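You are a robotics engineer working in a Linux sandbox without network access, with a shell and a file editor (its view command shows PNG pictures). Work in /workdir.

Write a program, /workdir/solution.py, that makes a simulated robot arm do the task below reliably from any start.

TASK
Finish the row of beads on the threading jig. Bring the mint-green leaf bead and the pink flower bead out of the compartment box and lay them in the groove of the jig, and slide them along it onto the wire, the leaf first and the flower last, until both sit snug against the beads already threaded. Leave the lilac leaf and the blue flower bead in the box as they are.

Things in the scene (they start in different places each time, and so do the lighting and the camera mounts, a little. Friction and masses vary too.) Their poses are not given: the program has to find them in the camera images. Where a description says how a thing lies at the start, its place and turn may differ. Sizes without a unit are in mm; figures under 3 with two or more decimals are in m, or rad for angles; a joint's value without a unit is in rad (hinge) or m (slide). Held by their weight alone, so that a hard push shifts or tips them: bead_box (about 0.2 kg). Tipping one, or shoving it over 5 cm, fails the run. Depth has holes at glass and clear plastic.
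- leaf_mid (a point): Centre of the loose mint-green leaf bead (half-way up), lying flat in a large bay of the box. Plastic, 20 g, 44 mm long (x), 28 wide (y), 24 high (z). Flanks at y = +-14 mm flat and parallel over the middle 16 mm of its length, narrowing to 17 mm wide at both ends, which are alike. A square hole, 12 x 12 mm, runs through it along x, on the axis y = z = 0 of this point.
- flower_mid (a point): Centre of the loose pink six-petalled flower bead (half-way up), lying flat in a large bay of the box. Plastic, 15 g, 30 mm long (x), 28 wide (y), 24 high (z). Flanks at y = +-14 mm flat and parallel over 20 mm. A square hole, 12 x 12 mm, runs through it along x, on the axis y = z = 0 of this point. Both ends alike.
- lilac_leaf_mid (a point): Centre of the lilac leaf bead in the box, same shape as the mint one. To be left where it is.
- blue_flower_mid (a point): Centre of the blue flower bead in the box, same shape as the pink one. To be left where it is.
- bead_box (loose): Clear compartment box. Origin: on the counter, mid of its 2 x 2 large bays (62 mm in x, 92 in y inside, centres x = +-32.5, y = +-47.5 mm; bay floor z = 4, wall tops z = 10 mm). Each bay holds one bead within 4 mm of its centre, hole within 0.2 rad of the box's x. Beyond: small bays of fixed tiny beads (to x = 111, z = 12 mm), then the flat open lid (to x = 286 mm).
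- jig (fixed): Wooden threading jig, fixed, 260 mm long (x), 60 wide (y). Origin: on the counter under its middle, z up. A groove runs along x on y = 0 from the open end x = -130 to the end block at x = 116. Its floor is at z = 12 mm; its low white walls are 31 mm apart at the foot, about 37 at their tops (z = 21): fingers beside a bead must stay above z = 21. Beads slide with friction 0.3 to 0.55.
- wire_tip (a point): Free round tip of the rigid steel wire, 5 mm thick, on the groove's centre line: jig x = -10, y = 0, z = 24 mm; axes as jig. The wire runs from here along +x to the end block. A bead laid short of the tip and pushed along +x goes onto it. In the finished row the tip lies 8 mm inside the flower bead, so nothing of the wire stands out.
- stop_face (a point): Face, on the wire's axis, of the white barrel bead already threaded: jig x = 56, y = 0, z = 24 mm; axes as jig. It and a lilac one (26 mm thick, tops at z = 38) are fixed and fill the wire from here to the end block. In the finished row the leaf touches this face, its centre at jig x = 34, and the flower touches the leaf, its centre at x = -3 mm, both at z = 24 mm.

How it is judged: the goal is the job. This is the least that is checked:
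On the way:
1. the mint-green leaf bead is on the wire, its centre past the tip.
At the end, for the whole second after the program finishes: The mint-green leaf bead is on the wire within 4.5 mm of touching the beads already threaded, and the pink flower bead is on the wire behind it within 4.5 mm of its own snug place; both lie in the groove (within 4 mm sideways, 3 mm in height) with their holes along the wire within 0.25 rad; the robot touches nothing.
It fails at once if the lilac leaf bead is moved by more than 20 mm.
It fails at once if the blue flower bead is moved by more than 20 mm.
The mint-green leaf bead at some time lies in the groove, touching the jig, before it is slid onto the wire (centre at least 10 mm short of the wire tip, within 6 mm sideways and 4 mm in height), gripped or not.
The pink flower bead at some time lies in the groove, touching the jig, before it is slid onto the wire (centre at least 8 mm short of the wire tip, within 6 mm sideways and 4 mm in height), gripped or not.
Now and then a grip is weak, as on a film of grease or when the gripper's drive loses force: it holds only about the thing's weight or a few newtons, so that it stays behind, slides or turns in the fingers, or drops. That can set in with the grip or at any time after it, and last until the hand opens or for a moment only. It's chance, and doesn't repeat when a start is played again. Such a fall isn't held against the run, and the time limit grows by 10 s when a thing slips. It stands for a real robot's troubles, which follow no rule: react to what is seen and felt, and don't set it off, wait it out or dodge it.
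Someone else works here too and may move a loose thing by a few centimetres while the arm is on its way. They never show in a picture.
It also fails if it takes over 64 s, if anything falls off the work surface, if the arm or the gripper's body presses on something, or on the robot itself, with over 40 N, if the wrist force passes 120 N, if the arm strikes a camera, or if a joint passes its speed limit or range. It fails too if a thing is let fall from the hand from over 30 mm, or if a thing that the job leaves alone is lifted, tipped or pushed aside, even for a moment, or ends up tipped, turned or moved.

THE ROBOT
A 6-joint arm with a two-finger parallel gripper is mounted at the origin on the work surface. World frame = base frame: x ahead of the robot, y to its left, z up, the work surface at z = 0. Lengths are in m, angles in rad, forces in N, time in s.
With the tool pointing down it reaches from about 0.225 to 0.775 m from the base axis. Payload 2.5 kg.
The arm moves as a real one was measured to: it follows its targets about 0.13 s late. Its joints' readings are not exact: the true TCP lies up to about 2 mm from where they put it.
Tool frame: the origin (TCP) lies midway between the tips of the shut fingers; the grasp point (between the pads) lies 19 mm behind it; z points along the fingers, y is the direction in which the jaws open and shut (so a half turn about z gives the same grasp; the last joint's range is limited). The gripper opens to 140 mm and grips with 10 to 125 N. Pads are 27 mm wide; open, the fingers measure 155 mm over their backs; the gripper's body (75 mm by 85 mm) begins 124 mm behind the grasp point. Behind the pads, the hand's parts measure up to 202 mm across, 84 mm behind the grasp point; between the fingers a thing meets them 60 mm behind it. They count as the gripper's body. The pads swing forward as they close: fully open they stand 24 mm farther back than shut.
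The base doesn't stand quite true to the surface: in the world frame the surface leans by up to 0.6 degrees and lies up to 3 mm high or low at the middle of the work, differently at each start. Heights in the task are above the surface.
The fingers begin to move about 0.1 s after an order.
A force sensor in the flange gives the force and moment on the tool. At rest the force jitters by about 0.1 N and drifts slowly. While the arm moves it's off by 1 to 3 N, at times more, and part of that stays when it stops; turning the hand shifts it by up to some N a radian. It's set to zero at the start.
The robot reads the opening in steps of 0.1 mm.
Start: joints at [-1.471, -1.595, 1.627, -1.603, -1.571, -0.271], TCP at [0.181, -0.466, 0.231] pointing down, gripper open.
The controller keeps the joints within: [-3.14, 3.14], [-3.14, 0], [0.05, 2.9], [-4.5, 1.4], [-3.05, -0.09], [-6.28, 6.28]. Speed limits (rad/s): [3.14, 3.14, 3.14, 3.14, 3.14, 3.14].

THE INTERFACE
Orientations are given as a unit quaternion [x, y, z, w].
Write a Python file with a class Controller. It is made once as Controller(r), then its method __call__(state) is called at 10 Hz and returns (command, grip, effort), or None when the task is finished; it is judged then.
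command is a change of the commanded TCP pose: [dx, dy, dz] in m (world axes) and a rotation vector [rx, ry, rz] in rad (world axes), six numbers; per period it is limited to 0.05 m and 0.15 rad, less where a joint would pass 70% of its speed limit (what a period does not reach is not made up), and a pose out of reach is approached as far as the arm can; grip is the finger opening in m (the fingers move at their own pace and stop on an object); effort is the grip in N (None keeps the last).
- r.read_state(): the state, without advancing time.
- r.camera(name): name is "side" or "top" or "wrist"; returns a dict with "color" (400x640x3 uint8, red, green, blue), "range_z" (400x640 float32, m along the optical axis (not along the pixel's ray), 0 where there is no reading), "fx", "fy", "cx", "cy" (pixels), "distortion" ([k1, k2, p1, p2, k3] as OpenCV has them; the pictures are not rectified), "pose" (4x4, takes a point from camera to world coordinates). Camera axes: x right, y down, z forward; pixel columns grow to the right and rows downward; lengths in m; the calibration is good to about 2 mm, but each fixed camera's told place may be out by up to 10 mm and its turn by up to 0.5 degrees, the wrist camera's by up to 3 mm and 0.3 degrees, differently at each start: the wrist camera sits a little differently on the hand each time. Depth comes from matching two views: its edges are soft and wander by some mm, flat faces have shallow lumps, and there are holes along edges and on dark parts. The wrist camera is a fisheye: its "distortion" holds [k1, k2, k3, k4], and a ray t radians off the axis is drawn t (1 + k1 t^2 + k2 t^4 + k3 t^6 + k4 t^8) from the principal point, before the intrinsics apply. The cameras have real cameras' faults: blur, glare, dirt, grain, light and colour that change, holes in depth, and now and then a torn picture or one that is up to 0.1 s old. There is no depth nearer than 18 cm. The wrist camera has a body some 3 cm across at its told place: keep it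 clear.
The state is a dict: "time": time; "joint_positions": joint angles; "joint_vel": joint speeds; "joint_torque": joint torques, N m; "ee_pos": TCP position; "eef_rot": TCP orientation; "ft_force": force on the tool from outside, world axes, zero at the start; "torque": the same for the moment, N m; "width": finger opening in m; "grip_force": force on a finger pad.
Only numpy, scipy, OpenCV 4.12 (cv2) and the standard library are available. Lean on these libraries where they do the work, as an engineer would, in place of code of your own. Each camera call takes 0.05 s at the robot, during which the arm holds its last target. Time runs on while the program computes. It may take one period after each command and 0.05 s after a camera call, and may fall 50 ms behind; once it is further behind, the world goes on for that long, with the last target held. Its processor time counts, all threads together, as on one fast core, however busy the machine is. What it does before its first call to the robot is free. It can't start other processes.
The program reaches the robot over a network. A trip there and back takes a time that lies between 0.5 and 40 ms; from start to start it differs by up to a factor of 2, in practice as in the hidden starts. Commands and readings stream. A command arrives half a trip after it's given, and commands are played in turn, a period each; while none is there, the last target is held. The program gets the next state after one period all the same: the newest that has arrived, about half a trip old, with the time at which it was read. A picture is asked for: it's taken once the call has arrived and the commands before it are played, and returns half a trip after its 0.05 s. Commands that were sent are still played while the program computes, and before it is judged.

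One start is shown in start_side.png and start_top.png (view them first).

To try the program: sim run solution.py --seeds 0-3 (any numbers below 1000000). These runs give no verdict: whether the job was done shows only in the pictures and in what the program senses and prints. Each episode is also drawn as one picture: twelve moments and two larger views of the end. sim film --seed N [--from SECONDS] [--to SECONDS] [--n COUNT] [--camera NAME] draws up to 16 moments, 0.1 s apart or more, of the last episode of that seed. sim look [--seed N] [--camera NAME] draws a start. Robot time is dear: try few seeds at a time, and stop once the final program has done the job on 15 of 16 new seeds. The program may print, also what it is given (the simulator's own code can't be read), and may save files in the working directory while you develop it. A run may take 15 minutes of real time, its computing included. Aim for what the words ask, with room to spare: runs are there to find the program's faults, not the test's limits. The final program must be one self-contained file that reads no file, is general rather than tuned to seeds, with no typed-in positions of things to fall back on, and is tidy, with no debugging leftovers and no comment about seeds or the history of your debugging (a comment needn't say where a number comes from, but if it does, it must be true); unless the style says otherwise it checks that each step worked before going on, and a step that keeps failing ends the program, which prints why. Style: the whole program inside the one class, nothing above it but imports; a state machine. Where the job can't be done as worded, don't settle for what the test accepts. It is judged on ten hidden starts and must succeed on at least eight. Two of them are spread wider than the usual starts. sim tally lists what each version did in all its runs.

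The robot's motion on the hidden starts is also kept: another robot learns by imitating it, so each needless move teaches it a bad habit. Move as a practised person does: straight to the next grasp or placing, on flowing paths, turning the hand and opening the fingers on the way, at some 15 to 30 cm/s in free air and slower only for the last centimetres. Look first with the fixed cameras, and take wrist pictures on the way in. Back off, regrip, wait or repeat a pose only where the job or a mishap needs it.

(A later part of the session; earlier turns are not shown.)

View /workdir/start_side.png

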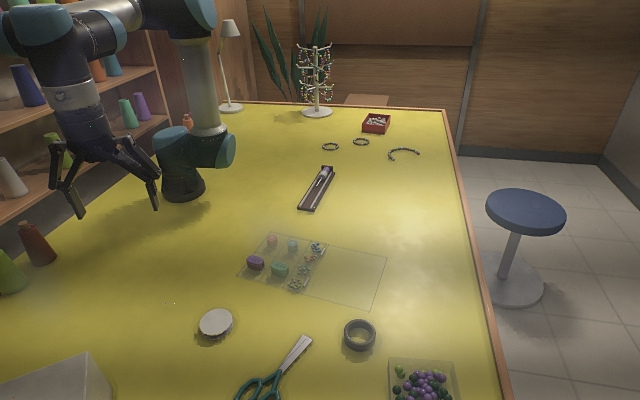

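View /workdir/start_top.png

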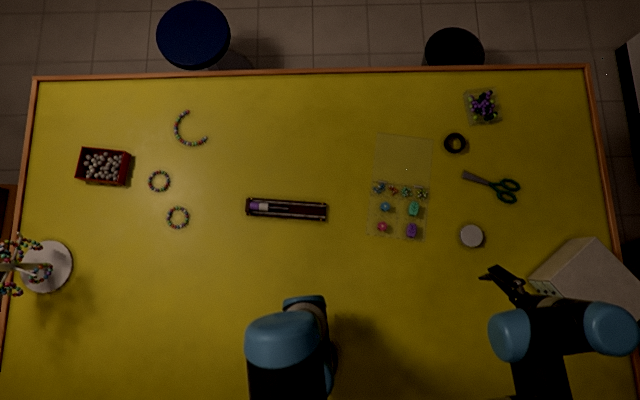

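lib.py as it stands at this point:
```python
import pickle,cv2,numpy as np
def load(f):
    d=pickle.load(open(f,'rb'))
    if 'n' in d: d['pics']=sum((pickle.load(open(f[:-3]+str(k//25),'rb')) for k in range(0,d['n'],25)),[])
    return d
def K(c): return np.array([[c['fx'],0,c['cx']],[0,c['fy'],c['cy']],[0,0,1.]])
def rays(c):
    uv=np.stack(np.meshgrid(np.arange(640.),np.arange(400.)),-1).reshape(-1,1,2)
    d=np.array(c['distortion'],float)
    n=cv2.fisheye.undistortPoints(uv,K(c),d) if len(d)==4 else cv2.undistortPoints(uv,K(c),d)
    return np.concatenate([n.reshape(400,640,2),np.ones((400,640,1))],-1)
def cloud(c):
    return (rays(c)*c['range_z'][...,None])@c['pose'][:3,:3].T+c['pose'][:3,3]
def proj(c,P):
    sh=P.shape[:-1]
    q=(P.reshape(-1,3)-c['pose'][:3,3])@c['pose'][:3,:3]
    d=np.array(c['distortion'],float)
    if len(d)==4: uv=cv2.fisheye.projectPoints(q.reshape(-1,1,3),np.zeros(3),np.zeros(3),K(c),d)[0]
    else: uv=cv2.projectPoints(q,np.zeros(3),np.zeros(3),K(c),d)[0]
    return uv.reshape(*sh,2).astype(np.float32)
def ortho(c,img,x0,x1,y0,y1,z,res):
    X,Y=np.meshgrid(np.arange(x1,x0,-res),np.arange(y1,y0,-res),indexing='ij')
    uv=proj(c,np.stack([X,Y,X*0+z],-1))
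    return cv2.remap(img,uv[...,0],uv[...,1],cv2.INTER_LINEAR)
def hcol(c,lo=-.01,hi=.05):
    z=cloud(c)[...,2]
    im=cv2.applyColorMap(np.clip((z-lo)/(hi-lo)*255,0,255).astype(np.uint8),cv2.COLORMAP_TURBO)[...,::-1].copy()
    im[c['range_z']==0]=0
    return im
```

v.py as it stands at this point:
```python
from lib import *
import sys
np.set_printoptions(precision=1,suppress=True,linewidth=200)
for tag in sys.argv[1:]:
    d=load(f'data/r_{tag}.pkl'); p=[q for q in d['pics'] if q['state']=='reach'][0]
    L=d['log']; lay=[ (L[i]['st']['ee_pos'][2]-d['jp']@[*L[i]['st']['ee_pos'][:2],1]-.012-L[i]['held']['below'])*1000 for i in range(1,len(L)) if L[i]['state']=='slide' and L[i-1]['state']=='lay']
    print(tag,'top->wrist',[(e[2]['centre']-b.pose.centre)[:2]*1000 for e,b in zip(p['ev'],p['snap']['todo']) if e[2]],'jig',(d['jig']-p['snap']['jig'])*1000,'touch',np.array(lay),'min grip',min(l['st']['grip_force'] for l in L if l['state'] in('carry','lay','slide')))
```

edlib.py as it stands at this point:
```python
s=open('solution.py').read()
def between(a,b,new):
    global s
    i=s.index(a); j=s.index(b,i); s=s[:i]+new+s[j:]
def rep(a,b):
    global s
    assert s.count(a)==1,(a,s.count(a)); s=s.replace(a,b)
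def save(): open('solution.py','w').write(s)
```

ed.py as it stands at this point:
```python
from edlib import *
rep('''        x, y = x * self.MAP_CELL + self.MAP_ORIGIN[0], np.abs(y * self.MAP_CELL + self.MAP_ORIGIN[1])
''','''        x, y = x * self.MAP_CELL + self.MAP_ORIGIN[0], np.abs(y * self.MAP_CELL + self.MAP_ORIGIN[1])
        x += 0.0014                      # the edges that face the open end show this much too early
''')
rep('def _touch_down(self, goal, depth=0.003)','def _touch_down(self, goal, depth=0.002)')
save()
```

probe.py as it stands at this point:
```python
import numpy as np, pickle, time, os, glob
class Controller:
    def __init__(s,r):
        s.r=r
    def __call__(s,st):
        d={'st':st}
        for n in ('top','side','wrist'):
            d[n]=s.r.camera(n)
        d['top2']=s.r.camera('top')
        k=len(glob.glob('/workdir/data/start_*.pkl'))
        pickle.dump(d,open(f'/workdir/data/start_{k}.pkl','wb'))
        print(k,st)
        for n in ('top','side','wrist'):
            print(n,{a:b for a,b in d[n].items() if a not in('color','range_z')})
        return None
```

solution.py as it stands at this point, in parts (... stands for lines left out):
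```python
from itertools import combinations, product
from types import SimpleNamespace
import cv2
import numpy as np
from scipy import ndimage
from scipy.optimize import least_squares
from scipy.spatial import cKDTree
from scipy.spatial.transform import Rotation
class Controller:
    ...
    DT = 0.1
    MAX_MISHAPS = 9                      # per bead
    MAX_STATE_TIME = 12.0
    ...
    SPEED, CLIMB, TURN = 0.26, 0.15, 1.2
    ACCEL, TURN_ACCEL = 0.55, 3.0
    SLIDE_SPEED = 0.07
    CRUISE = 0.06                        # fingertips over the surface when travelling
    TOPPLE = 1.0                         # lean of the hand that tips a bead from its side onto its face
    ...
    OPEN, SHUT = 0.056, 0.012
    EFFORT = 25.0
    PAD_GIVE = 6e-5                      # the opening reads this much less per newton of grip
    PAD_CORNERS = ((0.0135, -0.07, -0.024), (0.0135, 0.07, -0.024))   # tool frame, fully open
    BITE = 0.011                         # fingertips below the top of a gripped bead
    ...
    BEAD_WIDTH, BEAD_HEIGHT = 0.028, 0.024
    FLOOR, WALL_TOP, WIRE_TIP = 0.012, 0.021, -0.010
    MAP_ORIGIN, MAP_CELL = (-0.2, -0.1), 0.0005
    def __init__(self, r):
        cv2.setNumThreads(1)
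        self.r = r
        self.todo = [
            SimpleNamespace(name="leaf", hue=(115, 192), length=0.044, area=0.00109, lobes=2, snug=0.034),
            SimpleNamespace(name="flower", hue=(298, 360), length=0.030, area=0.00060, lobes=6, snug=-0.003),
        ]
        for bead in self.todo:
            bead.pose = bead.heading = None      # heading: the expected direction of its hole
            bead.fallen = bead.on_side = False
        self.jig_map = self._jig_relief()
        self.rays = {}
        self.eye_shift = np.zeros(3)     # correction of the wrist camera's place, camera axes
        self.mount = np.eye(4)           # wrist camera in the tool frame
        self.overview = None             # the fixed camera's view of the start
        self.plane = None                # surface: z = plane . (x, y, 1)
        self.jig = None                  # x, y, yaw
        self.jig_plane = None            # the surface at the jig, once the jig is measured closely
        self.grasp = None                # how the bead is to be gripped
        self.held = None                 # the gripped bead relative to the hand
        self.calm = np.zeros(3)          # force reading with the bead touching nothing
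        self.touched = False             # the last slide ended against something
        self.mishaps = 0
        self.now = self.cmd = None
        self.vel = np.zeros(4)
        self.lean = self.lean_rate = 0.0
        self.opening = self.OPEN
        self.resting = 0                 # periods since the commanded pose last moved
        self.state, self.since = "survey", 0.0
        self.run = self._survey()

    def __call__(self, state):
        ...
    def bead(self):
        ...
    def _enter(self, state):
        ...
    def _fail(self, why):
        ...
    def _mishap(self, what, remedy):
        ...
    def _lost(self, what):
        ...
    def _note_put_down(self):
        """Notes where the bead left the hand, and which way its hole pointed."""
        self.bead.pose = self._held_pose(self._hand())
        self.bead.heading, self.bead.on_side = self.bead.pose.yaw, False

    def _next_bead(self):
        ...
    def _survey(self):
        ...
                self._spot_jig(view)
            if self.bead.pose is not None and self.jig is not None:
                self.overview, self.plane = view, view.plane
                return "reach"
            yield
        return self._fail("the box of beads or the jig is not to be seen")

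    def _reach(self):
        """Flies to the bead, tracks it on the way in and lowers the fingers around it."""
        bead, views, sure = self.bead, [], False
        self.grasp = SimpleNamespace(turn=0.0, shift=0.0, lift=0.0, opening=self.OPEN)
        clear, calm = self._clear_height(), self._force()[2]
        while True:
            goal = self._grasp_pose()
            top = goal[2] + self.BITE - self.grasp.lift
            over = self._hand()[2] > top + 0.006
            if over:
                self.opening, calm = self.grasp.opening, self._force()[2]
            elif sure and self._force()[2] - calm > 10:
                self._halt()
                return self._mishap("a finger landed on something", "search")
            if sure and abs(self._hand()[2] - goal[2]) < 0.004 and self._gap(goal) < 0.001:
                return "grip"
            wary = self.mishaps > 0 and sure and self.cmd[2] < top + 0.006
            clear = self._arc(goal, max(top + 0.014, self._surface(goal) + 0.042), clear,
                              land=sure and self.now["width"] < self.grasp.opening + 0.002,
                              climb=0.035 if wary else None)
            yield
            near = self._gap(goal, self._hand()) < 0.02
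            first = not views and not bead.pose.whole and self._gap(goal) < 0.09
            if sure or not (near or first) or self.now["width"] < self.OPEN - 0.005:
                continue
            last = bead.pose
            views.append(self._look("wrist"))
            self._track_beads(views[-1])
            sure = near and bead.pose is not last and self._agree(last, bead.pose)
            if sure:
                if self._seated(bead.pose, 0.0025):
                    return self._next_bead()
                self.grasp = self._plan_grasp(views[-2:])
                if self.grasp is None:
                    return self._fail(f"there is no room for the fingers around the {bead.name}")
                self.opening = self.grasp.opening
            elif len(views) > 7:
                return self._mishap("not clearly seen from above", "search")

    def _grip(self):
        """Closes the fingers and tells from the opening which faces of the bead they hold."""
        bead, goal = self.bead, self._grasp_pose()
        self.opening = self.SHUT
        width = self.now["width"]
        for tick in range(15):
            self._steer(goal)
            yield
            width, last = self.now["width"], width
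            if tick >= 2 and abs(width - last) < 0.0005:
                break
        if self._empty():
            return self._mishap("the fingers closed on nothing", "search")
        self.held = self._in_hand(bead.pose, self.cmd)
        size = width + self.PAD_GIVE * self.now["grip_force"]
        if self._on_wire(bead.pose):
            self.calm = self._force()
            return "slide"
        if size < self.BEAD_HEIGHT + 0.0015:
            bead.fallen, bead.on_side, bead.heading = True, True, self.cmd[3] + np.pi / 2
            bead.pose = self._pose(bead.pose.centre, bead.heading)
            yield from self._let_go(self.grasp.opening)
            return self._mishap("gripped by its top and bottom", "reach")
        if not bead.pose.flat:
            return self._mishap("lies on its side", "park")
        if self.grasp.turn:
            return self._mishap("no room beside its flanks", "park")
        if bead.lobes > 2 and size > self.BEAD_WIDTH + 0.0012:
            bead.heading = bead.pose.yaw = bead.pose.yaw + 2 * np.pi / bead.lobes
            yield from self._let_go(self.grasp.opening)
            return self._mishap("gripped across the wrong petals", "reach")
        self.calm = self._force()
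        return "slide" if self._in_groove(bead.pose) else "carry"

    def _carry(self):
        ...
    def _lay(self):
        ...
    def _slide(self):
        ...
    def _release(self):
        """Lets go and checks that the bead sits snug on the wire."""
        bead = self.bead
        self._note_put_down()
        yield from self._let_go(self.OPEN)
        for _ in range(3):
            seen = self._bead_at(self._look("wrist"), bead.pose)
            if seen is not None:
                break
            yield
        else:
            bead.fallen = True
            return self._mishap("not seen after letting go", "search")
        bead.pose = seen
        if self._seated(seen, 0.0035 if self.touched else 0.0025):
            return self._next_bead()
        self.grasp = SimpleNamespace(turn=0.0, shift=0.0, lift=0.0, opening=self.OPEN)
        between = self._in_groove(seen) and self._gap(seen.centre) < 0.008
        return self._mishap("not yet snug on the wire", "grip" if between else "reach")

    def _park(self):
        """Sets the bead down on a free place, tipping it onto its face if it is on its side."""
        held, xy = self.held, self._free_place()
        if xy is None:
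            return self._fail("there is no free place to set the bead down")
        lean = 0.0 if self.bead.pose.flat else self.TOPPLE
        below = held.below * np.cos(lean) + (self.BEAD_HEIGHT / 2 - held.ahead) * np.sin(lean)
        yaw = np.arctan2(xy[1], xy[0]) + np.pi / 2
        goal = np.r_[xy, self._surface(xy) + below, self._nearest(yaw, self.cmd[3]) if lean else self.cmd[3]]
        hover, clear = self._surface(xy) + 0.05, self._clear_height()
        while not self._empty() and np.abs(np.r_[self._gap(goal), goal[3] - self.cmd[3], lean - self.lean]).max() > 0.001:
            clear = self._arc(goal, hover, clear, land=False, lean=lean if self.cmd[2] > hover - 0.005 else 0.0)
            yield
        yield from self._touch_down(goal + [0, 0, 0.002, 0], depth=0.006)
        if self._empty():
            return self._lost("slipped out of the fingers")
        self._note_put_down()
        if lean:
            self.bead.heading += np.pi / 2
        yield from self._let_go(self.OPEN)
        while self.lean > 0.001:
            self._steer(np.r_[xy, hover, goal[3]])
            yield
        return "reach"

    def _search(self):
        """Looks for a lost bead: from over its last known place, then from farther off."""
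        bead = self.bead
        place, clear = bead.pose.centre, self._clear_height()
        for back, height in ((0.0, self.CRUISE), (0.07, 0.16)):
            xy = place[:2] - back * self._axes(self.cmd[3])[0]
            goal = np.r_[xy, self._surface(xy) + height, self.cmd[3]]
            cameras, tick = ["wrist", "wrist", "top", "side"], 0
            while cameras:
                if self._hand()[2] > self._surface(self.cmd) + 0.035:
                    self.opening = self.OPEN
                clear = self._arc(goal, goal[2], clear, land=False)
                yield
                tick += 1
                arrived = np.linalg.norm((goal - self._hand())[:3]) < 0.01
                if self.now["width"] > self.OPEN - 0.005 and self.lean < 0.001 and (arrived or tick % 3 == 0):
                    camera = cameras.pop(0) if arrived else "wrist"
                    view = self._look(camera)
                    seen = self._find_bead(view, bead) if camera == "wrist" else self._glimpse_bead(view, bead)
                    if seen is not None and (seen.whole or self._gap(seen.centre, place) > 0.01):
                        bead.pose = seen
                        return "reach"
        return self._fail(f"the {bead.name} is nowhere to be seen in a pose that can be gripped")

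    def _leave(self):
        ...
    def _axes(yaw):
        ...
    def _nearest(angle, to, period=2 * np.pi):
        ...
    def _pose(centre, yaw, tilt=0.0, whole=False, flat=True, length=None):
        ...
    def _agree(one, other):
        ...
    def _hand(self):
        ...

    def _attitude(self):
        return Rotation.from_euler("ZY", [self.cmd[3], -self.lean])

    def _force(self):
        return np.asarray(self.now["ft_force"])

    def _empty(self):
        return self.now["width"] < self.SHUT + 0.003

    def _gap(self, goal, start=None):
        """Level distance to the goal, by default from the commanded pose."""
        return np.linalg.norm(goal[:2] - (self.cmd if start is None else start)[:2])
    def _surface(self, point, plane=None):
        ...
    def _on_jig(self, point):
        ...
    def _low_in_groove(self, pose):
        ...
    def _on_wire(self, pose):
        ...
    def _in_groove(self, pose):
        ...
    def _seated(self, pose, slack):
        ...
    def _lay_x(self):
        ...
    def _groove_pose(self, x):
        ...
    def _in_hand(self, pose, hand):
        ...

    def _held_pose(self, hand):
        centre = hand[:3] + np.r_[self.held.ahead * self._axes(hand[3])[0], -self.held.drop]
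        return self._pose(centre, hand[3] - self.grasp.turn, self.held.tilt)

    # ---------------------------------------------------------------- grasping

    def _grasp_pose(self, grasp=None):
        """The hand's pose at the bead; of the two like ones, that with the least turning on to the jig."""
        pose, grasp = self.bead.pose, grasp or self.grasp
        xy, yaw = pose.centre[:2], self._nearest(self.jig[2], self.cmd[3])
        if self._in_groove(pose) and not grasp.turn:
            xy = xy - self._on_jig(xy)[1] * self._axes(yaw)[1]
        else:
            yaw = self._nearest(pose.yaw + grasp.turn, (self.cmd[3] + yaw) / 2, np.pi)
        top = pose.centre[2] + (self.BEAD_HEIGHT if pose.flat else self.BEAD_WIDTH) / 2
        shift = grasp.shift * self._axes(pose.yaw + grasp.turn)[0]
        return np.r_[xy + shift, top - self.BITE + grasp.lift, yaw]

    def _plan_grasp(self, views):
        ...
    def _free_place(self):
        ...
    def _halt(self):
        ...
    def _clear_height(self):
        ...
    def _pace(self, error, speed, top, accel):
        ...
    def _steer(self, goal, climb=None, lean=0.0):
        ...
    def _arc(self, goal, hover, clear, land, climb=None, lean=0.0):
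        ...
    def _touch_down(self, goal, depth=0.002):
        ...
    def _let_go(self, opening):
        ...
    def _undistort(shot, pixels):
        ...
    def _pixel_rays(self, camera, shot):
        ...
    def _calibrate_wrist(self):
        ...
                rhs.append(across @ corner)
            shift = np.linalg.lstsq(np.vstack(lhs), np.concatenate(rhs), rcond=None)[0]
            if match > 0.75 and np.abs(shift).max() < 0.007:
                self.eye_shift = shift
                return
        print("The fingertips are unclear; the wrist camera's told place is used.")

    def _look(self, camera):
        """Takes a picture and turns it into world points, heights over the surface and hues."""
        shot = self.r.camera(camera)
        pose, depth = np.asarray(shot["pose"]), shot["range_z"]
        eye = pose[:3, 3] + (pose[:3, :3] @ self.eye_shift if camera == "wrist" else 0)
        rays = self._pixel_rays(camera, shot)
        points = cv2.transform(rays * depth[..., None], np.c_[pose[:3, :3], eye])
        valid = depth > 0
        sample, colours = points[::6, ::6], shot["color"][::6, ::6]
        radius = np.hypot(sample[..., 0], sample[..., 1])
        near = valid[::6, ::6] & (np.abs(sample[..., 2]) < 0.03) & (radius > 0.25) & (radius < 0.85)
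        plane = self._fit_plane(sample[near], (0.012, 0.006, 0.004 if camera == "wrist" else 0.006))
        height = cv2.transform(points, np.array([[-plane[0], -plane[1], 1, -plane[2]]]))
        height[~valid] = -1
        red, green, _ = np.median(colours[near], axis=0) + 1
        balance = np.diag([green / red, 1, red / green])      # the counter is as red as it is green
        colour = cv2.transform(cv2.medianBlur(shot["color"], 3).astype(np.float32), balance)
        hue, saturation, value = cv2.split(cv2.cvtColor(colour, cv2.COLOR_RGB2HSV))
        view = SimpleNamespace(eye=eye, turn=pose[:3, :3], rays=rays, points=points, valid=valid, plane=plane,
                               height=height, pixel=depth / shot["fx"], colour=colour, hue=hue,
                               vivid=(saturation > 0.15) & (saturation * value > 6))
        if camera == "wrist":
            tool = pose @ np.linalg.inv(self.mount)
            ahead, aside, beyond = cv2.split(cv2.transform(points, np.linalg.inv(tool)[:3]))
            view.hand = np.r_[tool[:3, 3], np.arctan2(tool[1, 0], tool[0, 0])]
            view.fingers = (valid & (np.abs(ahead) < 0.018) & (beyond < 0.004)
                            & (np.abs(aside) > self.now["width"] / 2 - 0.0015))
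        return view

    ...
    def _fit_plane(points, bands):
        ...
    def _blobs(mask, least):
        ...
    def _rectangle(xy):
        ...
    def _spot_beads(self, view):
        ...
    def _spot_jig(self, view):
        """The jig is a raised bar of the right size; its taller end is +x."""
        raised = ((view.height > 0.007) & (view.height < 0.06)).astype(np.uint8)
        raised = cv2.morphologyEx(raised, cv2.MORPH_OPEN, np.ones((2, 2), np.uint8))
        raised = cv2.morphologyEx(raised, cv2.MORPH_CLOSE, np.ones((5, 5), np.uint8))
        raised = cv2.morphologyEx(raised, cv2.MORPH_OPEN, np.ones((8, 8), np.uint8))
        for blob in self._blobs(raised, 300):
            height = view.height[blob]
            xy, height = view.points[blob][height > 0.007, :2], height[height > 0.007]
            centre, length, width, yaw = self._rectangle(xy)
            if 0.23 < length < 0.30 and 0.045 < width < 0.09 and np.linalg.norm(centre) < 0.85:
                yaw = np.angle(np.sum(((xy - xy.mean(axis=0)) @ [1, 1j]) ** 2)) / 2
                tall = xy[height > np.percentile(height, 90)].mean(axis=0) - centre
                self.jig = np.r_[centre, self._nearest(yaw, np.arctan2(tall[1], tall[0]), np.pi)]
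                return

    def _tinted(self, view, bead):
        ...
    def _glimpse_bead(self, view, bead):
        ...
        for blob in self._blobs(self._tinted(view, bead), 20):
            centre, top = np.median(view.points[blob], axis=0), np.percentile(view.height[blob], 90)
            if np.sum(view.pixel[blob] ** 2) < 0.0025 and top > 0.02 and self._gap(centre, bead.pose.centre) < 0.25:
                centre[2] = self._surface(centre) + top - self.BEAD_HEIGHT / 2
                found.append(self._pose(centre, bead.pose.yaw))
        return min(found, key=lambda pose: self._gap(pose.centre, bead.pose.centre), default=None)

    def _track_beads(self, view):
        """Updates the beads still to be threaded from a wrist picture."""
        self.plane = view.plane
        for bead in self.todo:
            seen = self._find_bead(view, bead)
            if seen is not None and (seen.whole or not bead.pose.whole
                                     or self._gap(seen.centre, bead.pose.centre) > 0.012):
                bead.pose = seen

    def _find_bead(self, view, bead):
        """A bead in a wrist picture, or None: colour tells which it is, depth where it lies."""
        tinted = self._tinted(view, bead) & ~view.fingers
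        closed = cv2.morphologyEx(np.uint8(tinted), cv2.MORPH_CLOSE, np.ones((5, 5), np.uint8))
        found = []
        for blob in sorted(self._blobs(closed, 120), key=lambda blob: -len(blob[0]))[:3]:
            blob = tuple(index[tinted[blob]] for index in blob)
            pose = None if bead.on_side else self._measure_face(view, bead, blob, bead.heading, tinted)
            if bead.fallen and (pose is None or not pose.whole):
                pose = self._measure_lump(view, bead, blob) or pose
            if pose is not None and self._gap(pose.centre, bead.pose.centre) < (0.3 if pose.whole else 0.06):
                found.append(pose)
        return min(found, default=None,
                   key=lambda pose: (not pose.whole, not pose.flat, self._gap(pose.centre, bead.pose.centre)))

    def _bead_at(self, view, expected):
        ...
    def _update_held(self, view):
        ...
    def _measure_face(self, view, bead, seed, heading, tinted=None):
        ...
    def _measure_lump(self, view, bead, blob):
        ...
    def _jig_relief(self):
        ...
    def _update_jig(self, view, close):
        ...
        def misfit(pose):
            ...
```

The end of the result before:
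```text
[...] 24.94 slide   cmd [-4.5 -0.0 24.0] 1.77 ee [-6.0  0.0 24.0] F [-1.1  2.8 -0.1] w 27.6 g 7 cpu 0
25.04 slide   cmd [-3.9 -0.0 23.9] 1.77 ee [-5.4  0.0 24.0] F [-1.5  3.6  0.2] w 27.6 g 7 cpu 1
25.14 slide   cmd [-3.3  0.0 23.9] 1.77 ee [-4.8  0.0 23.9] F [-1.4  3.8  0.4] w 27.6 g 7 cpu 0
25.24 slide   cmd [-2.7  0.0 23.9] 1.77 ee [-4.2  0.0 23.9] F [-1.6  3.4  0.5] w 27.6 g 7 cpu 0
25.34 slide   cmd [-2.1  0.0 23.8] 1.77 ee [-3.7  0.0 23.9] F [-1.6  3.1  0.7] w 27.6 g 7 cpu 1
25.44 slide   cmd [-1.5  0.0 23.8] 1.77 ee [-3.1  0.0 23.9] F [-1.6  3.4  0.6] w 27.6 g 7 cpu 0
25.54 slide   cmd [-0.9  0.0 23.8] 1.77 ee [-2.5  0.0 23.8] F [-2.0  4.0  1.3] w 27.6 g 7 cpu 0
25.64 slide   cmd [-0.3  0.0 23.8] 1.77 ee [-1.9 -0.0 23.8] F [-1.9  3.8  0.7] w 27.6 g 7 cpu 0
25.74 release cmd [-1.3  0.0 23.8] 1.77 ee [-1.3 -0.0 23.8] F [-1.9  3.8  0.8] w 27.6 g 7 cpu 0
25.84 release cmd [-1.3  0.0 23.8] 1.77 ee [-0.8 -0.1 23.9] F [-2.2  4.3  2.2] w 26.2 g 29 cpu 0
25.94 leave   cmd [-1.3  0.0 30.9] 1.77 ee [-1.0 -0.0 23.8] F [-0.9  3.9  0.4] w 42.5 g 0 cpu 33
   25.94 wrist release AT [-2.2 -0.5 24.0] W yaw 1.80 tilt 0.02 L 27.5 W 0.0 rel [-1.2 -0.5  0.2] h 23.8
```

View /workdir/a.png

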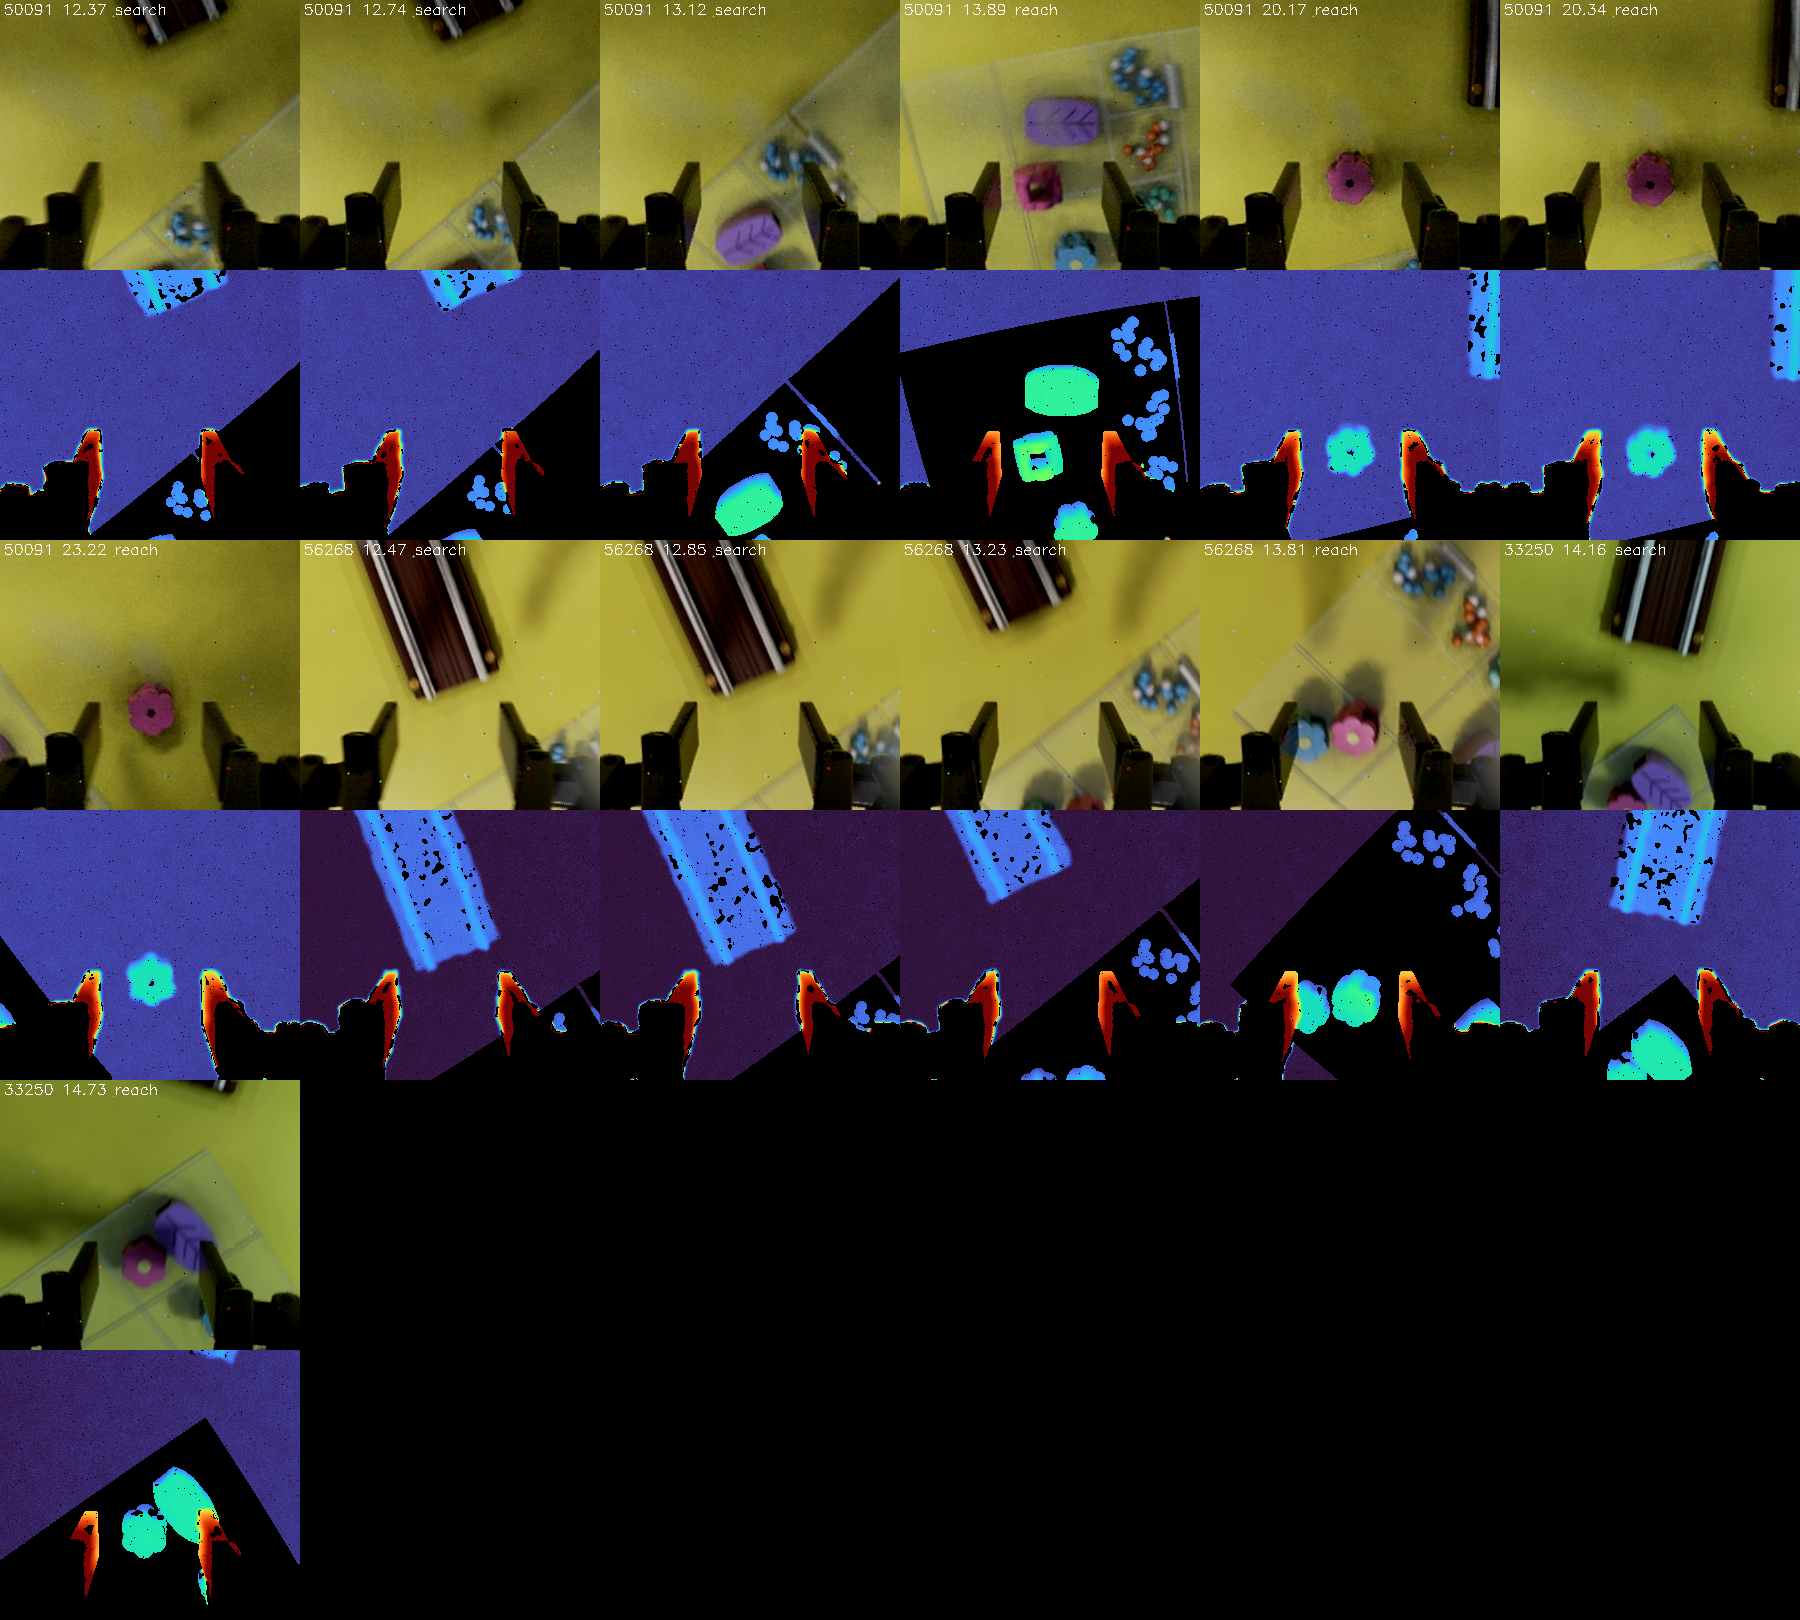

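```bash
cd /workdir; cat > v.py <<'E'
from lib import *
import solution,glob
from types import SimpleNamespace as N
np.set_printoptions(precision=1,suppress=True,linewidth=200)
class R:
    def camera(s,n): return s.shot
ims=[]
for f in sorted(glob.glob('data/r_*.pkl')):
  d=load(f)
  for p in d['pics']:
    if p['state']!='survey' or p['cam']=='wrist': continue
    r=R(); r.shot=p['shot']; c=solution.Controller(r); v=c._look(p['cam']); c._spot_beads(v); c._spot_jig(v)
    ok=(c.bead.pose is not None,c.jig is not None)
    if not all(ok): print(f,p['cam'],ok); ims.append(np.hstack([p['shot']['color'],hcol(p['shot']),np.dstack([np.uint8((v.height>.007)&(v.height<.06))*255]*3)]))
cv2.imwrite('a.png',np.vstack(ims)[...,::-1])
for tag in ('50091','33250','56268'):
  d=load(f'data/r_{tag}.pkl')
  for p in d['pics']:
    if p['cam']!='wrist' or p['t']<1: continue
    r=R(); r.shot=p['shot']; c=solution.Controller(r); c.__dict__.update(p['snap']); c.now=p['now']; v=c._look('wrist')
    out=[]
    for b in (N(hue=(235,292),length=.044,area=.00109,lobes=2),N(hue=(190,230),length=.03,area=.0006,lobes=6)):
        b.snug=1;b.fallen=b.on_side=False;b.heading=0;b.pose=c._pose(v.hand[:3],0); q=c._find_bead(v,b); out.append(q and q.whole and (q.centre[:2]*1000,round(float(q.yaw),2)))
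    if any(out): print(tag,'%.1f'%p['t'],p['state'],out)
E
python3 v.py
```

View /workdir/a.png

```text
data/r_50091.pkl top (True, False)
data/r_56268.pkl top (True, False)
50091 1.5 reach [(array([ 455.5, -171.7]), 0.21), (array([ 465.6, -258. ]), 0.09)]
50091 2.0 reach [(array([ 456.8, -170.4]), 0.15), (array([ 467.9, -257.1]), 0.17)]
50091 10.1 reach [(array([ 457. , -171.7]), 0.16), (array([ 468. , -257.9]), 0.18)]
50091 12.4 search [(array([ 459.8, -158.9]), 0.04), None]
50091 12.7 search [(array([ 459.6, -159.1]), 0.05), None]
50091 13.1 search [(array([ 459.1, -160. ]), -0.01), None]
50091 13.9 reach [(array([ 457.5, -161. ]), -0.04), (array([ 468., -256.]), 0.2)]
50091 23.2 reach [None, (array([ 467.1, -254.3]), 0.18)]
33250 1.5 reach [(array([528.1, -93.6]), -0.26), (array([ 578., -124.]), 0.41)]
33250 2.1 reach [(array([529.6, -92.9]), -0.29), (array([ 579.4, -123.3]), 0.4)]
33250 4.6 carry [(array([530.3, -88.2]), -0.29), (array([ 579.8, -118.9]), 0.41)]
33250 11.1 reach [(array([528.5, -92.1]), -0.29), (array([ 578.1, -122.6]), 0.38)]
33250 13.4 search [(array([531.1, -82.4]), -0.46), None]
33250 13.8 search [(array([531. , -82.5]), -0.43), None]
33250 14.2 search [(array([530.4, -83.2]), -0.42), None]
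56268 2.0 reach [(array([ 562.3, -248. ]), 0.26), (array([ 480.7, -164.1]), 0.1)]
56268 2.6 reach [(array([ 563.1, -246.4]), 0.29), (array([ 481.4, -163.6]), 0.1)]
56268 10.2 reach [(array([ 562.4, -247.7]), 0.26), (array([ 480.7, -164.3]), 0.12)]
56268 13.2 search [None, (array([ 477.4, -161.3]), 0.09)]
```

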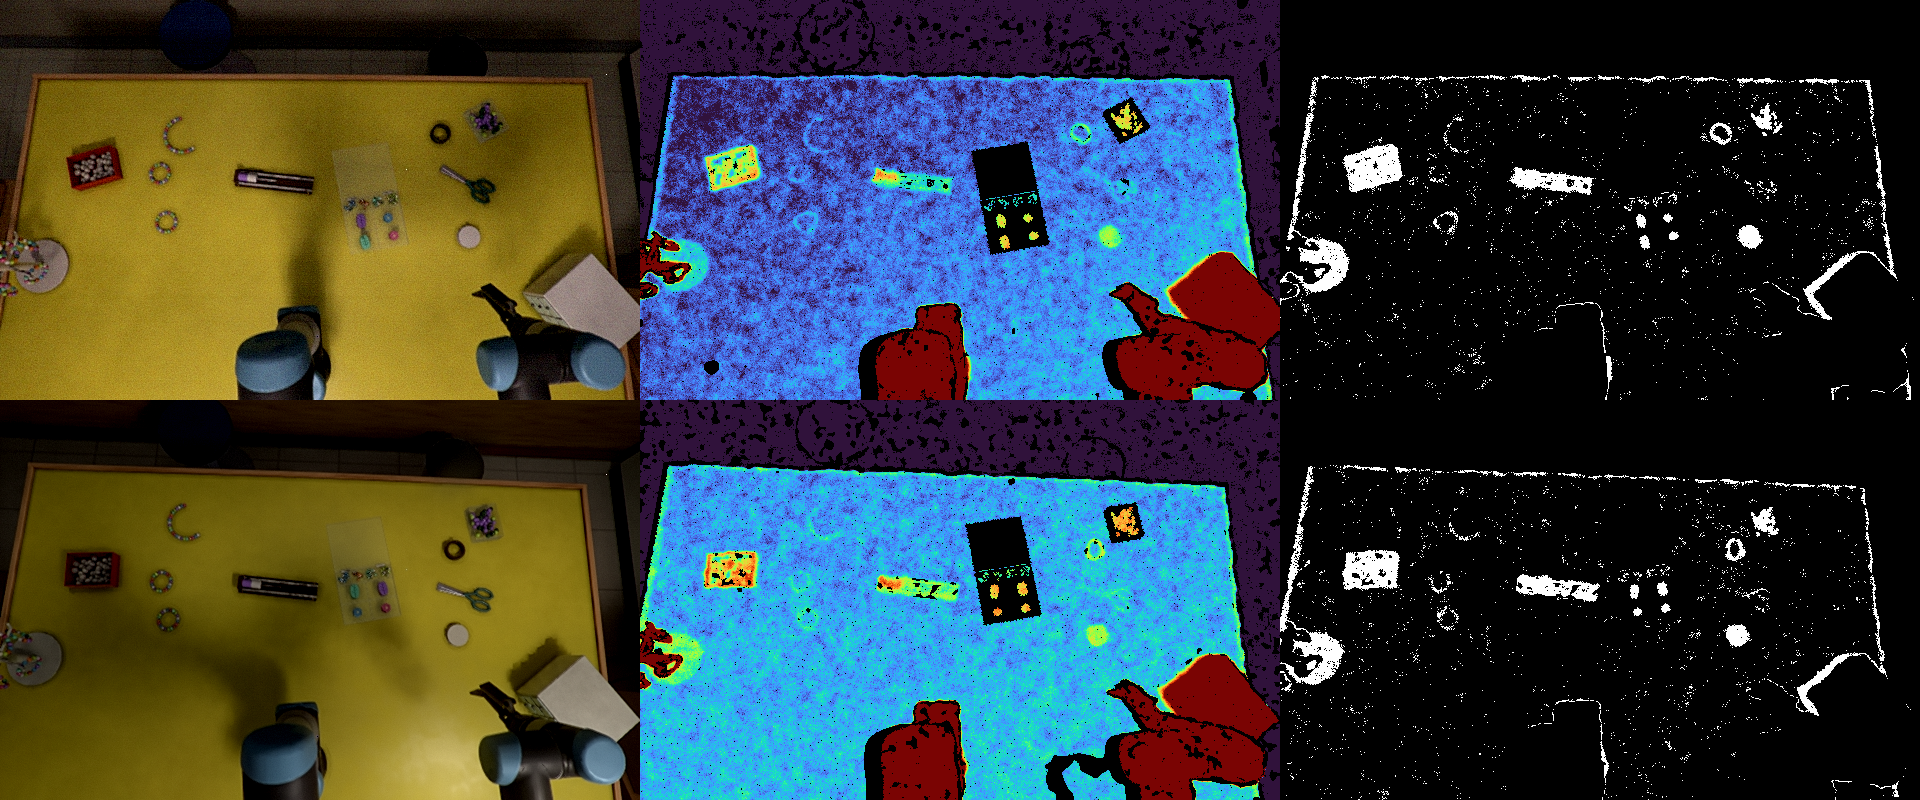

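```bash
cd /workdir; cat > ed.py <<'E'
from edlib import *
between('        raised = ((view.height > 0.007)','        for blob in self._blobs(raised, 300)','''        known = np.float32(np.abs(view.height) < 0.06)
        weight = cv2.GaussianBlur(known, None, 2.5)      # smoothing bridges the holes on the dark wood
        raised = (cv2.GaussianBlur(view.height * known, None, 2.5) > 0.007 * weight) & (weight > 0.08)
        raised = cv2.morphologyEx(np.uint8(raised), cv2.MORPH_OPEN, np.ones((9, 9), np.uint8))
''')
rep('''            if 0.23 < length < 0.30 and''','''            if 0.22 < length < 0.31 and''')
rep('''            xy, height = view.points[blob][height > 0.007, :2], height[height > 0.007]
''','''            xy, height = view.points[blob][height > 0.007, :2], height[height > 0.007]
            if len(xy) < 200:
                continue
''')
between('    def _reach(self)','    def _grip(self)','''    def _reach(self):
        """Flies to the bead, tracks it on the way in and lowers the fingers around it."""
        bead, views, misses, sure = self.bead, [], 0, False
        self.grasp = self._plain_grasp()
        clear, calm = self._clear_height(), self._force()[2]
        while True:
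            goal, hand = self._grasp_pose(), self._hand()
            top = goal[2] + self.BITE - self.grasp.lift
            over, near = hand[2] > top + 0.006, self._gap(goal, hand) < 0.02
            first = not views and not bead.pose.whole and self._gap(goal) < 0.09
            if not sure and over and (near or first) and self._may_look():
                last = bead.pose
                views.append(self._look("wrist"))
                misses = 0 if self._track_beads(views[-1]) else misses + near
                sure = near and bead.pose is not last and self._agree(last, bead.pose)
                if sure:
                    if self._seated(bead.pose, 0.0025):
                        return self._next_bead()
                    self.grasp = self._plan_grasp(views[-2:])
                    if self.grasp is None:
                        return self._fail(f"there is no room for the fingers around the {bead.name}")
                elif misses > 1 or len(views) > 8:
                    return self._mishap("not clearly seen from above", "search")
                continue
            if over:
                self.opening, calm = self.grasp.opening, self._force()[2]
            elif sure and self._force()[2] - calm > 10:
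                self._halt()
                return self._mishap("a finger landed on something", "search")
            elif sure and abs(hand[2] - goal[2]) < 0.003 and np.abs(goal - self.cmd).max() < 0.001:
                return "grip"
            entering = sure and self.cmd[2] < top + 0.012
            clear = self._arc(goal, max(top + 0.014, self._surface(goal) + 0.042), clear,
                              land=sure and abs(self.now["width"] - self.grasp.opening) < 0.002,
                              climb=(0.04 if self.mishaps else 0.07) if entering else None)
            yield

''')
rep('''        self.grasp = SimpleNamespace(turn=0.0, shift=0.0, lift=0.0, opening=self.OPEN)
        between''','''        self.grasp = self._plain_grasp()
        between''')
rep('''    def _grasp_pose(self, grasp=None):''','''    def _plain_grasp(self):
        """Across the flanks: not turned, not shifted along the bead, not lifted."""
        return SimpleNamespace(turn=0.0, shift=0.0, lift=0.0, opening=self.OPEN)

    def _grasp_pose(self, grasp=None):''')
rep('''    def _look(self, camera):
        """Takes a picture and turns it into world points, heights over the surface and hues."""
        shot = self.r.camera(camera)
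''','''    def _may_look(self):
        """The fingers are out of the way, and this period has had no picture yet."""
        return self.now["width"] > self.OPEN - 0.005 and self.lean < 0.001 and self.looked != self.now["time"]

    def _look(self, camera):
        """Takes a picture and turns it into world points, heights over the surface and hues."""
        shot, self.looked = self.r.camera(camera), self.now["time"]
''')
rep('''        self.rays = {}
''','''        self.rays = {}
        self.looked = None               # time of the last picture
''')
rep('''if self.now["width"] > self.OPEN - 0.005 and self.lean < 0.001 and (arrived''','''if self._may_look() and (arrived''')
rep('["wrist", "wrist", "top", "side"]','["wrist", "side", "top"]')
between('    def _track_beads(self','    def _find_bead(self','''    def _track_beads(self, view):
        """Updates the beads still to be threaded from a wrist picture; tells if the current one is in it."""
        self.plane = view.plane
        sightings = [self._find_bead(view, bead) for bead in self.todo]
        for bead, seen in zip(self.todo, sightings):
            if seen is not None and (seen.whole or not bead.pose.whole
                                     or self._gap(seen.centre, bead.pose.centre) > 0.012):
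                bead.pose = seen
        return sightings[0] is not None

''')
rep('''            bead.heading = bead.pose.yaw = bead.pose.yaw + 2 * np.pi / bead.lobes
''','''            bead.petal = bead.petal or np.copysign(np.pi / 3, bead.heading - bead.pose.yaw)
            bead.heading = bead.pose.yaw = bead.pose.yaw + bead.petal
''')
rep('''        self.bead.heading, self.bead.on_side = self.bead.pose.yaw, False
''','''        self.bead.heading, self.bead.petal, self.bead.on_side = self.bead.pose.yaw, 0.0, False
''')
rep('''            bead.pose = bead.heading = None      # heading: the expected direction of its hole
''','''            bead.pose = None
            bead.heading = None          # expected direction of its hole
            bead.petal = 0.0             # turn to the next petal, once the hole was not under the expected one
''')
rep('''        size = width + self.PAD_GIVE * self.now["grip_force"]
''','''        size = self._size()
''')
rep('''    def _empty(self):''','''    def _size(self):
        """Thickness of what the fingers hold."""
        return self.now["width"] + self.PAD_GIVE * self.now["grip_force"]

    def _empty(self):''')
rep('''        if lean:
            self.bead.heading += np.pi / 2
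''','''        if lean and self._size() > self.BEAD_WIDTH + 0.001:      # it is held by its ends
            self.bead.heading += np.pi / 2
''')
save()
E
python3 ed.py; cat > v.py <<'E'
from lib import *
import solution,glob
np.set_printoptions(precision=0,suppress=True,linewidth=200)
class R:
    def camera(s,n): return s.shot
S=[]
for f in sorted(glob.glob('data/r_*.pkl')):
  d=load(f); S+=[(f,p['cam'],p['shot'],d['jig']) for p in d['pics'] if p['state']=='survey' and p['cam']!='wrist']
for k in range(6):
  d=load(f'data/start_{k}.pkl'); S+=[(k,n[:4].strip('2'),d[n],None) for n in ('top','top2','side')]
for f,cam,shot,j in S:
    r=R(); r.shot=shot; c=solution.Controller(r); c.now={'time':0}; v=c._look(cam); c._spot_beads(v); c._spot_jig(v); c.overview=v
    print(f,cam,c.bead.pose is not None,c.jig is not None and ((c.jig-(j if j is not None else 0))*1000,c._free_place()*1000))
E
python3 v.py
cat > hook_flank.py <<'E'

_plan0, _park0 = Controller._plan_grasp, Controller._park
def _plan(s, v):
    if not hasattr(s.bead, 'tipped'):
        s.bead.tipped = False
        return SimpleNamespace(turn=np.pi / 2, shift=0.0, lift=0.0, opening=.056 if s.bead.lobes == 2 else .045)
    return _plan0(s, v)
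def _park(s):
    b = s.bead
    if not b.tipped:
        b.tipped = True; b.pose.flat = False
        if b.lobes == 6:
            p = s._free_place(); s._free_place = lambda: p + [0, 0]
        o = yield from _park0(s)
        b.fallen = True; print('   test: bead tipped on its flank'); return o
    return (yield from _park0(s))
Controller._plan_grasp, Controller._park = _plan, _park
E
cat solution.py devtail.py hook_flank.py > dev.py; sim run dev.py --seeds 2-3
```

```text
data/r_33250.pkl top True (array([-2.,  4., -1.]), array([375.,  17.]))
data/r_36865.pkl top True (array([  8.,   5., -16.]), array([430., -66.]))
data/r_49415.pkl top True (array([-11.,  16.,  25.]), array([396., -91.]))
data/r_50091.pkl top True (array([-3.,  7.,  3.]), array([463.,   7.]))
data/r_50091.pkl top True (array([-4.,  8., -4.]), array([461.,  69.]))
data/r_50832.pkl top True (array([ 3., 10., -2.]), array([465.,  66.]))
data/r_51573.pkl top True (array([ -7.,   1., -33.]), array([599., -75.]))
data/r_53212.pkl top True (array([ 6.,  8., -6.]), array([416., -42.]))
data/r_53513.pkl top True (array([ -1.,  11., -18.]), array([ 476., -158.]))
data/r_54441.pkl top True (array([ -4.,  17., -24.]), array([530., 102.]))
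data/r_55452.pkl top True (array([-10.,   7.,  -6.]), array([612., 132.]))
data/r_56268.pkl top True (array([  1.,  -2., -19.]), array([435., -19.]))
data/r_56268.pkl top True (array([ 1., -0., -9.]), array([436.,  22.]))
data/r_59863.pkl top True (array([ -4.,   6., -11.]), array([ 425., -123.]))
data/r_61183.pkl top True (array([ 9., 13., 14.]), array([401., -31.]))
0 top True (array([ 523.,   55., 1720.]), array([412.,  36.]))
0 top True (array([ 524.,   59., 1702.]), array([431., -60.]))
0 side True (array([ 514.,   67., 1716.]), array([623., -92.]))
1 top True (array([ 496.,  103., 1371.]), array([400., -95.]))
1 top True (array([ 497.,  102., 1384.]), array([363.,  25.]))
1 side False False
2 top True (array([ 649.,  125., 1308.]), array([625., -91.]))
2 top True (array([ 647.,  123., 1305.]), array([563., -73.]))
2 side True False
3 top True (array([ 456.,  215., 1357.]), array([518.,  38.]))
3 top True (array([ 456.,  217., 1370.]), array([440.,  -1.]))
3 side True (array([ 457.,  247., 1382.]), array([423.,  10.]))
4 top True (array([ 552.,  199., 1516.]), array([ 434., -141.]))
4 top True (array([ 552.,  198., 1526.]), array([ 396., -102.]))
4 side True (array([ 563.,  198., 1536.]), array([448.,  78.]))
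5 top True (array([ 437.,  187., 1306.]), array([393., -29.]))
5 top True (array([ 437.,  191., 1293.]), array([392., -24.]))
5 side True (array([ 440.,  206., 1290.]), array([394.,  -8.]))
seed 2: ran (42.8 s)
  peaks (forces smoothed over 0.04 s; joint_speed as a share of its limit): {'wrist_N': 8.58, 'joint_speed': 0.38}
  printed:
    4.6 s, leaf: no room beside its flanks.
       test: bead tipped on its flank
       plan {'turn': 0.0, 'shift': 0.0, 'lift': 0.0, 'opening': 0.04}
    12.4 s, leaf: gripped by its top and bottom.
       plan {'turn': 0.0, 'shift': 0.0, 'lift': 0.0, 'opening': 0.059}
    15.5 s, leaf: lies on its side.
       plan {'turn': 0.0, 'shift': 0.0, 'lift': 0.0, 'opening': 0.04}
    33.0 s, flower: no room beside its flanks.
    33.4 s, flower: slipped out of the fingers.
       test: bead tipped on its flank
       plan {'turn': 0.0, 'shift': 0.0, 'lift': 0.0, 'opening': 0.04}
    Both beads are on the wire.
    tag 60390 eye [-2.1 -1.6  0.3]  reach@0.0 grip@4.3 park@4.6 reach@9.2 grip@11.8 reach@12.4 grip@15.1 park@15.5 reach@20.8 grip@23.2 carry@23.5 lay@25.5 slide@26.2 release@28.2 reach@28.4 grip@32.6 park@33.0 search@33.4 reach@33.7 grip@36.0 carry@36.3 lay@38.4 slide@39.1 release@40.5 leave@40.7 done@41.3
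seed 3: ran (53.23 s)
  peaks (forces smoothed over 0.04 s; joint_speed as a share of its limit): {'wrist_N': 13.06, 'joint_speed': 0.38}
  printed:
    4.1 s, leaf: no room beside its flanks.
       test: bead tipped on its flank
       plan {'turn': 0.0, 'shift': 0.0, 'lift': 0.0, 'opening': 0.058}
    10.2 s, leaf: lies on its side.
       plan {'turn': 0.0, 'shift': 0.0, 'lift': 0.0, 'opening': 0.04}
    28.0 s, flower: no room beside its flanks.
       test: bead tipped on its flank
       plan {'turn': 0.0, 'shift': 0.0, 'lift': 0.0, 'opening': 0.043}
    35.6 s, flower: gripped by its top and bottom.
       plan {'turn': 0.0, 'shift': 0.0, 'lift': 0.0, 'opening': 0.041}
    38.5 s, flower: lies on its side.
       plan {'turn': 0.0, 'shift': 0.0, 'lift': 0.0, 'opening': 0.04}
    Both beads are on the wire.
    tag 54761 eye [-1.5  0.3  2.9]  reach@0.0 grip@3.8 park@4.1 reach@8.7 grip@9.9 park@10.2 reach@15.6 grip@18.0 carry@18.3 lay@20.1 slide@20.7 release@22.7 reach@22.9 grip@27.7 park@28.0 reach@32.8 grip@35.0 reach@35.6 grip@38.2 park@38.5 reach@43.7 grip@46.2 carry@46.5 lay@48.2 slide@49.1 release@50.9 leave@51.1 done@51.8
seed 2 drawn, picture: /workdir/pics/film_27_2.png
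seed 3 drawn, picture: /workdir/pics/film_27_3.png
2 run
```

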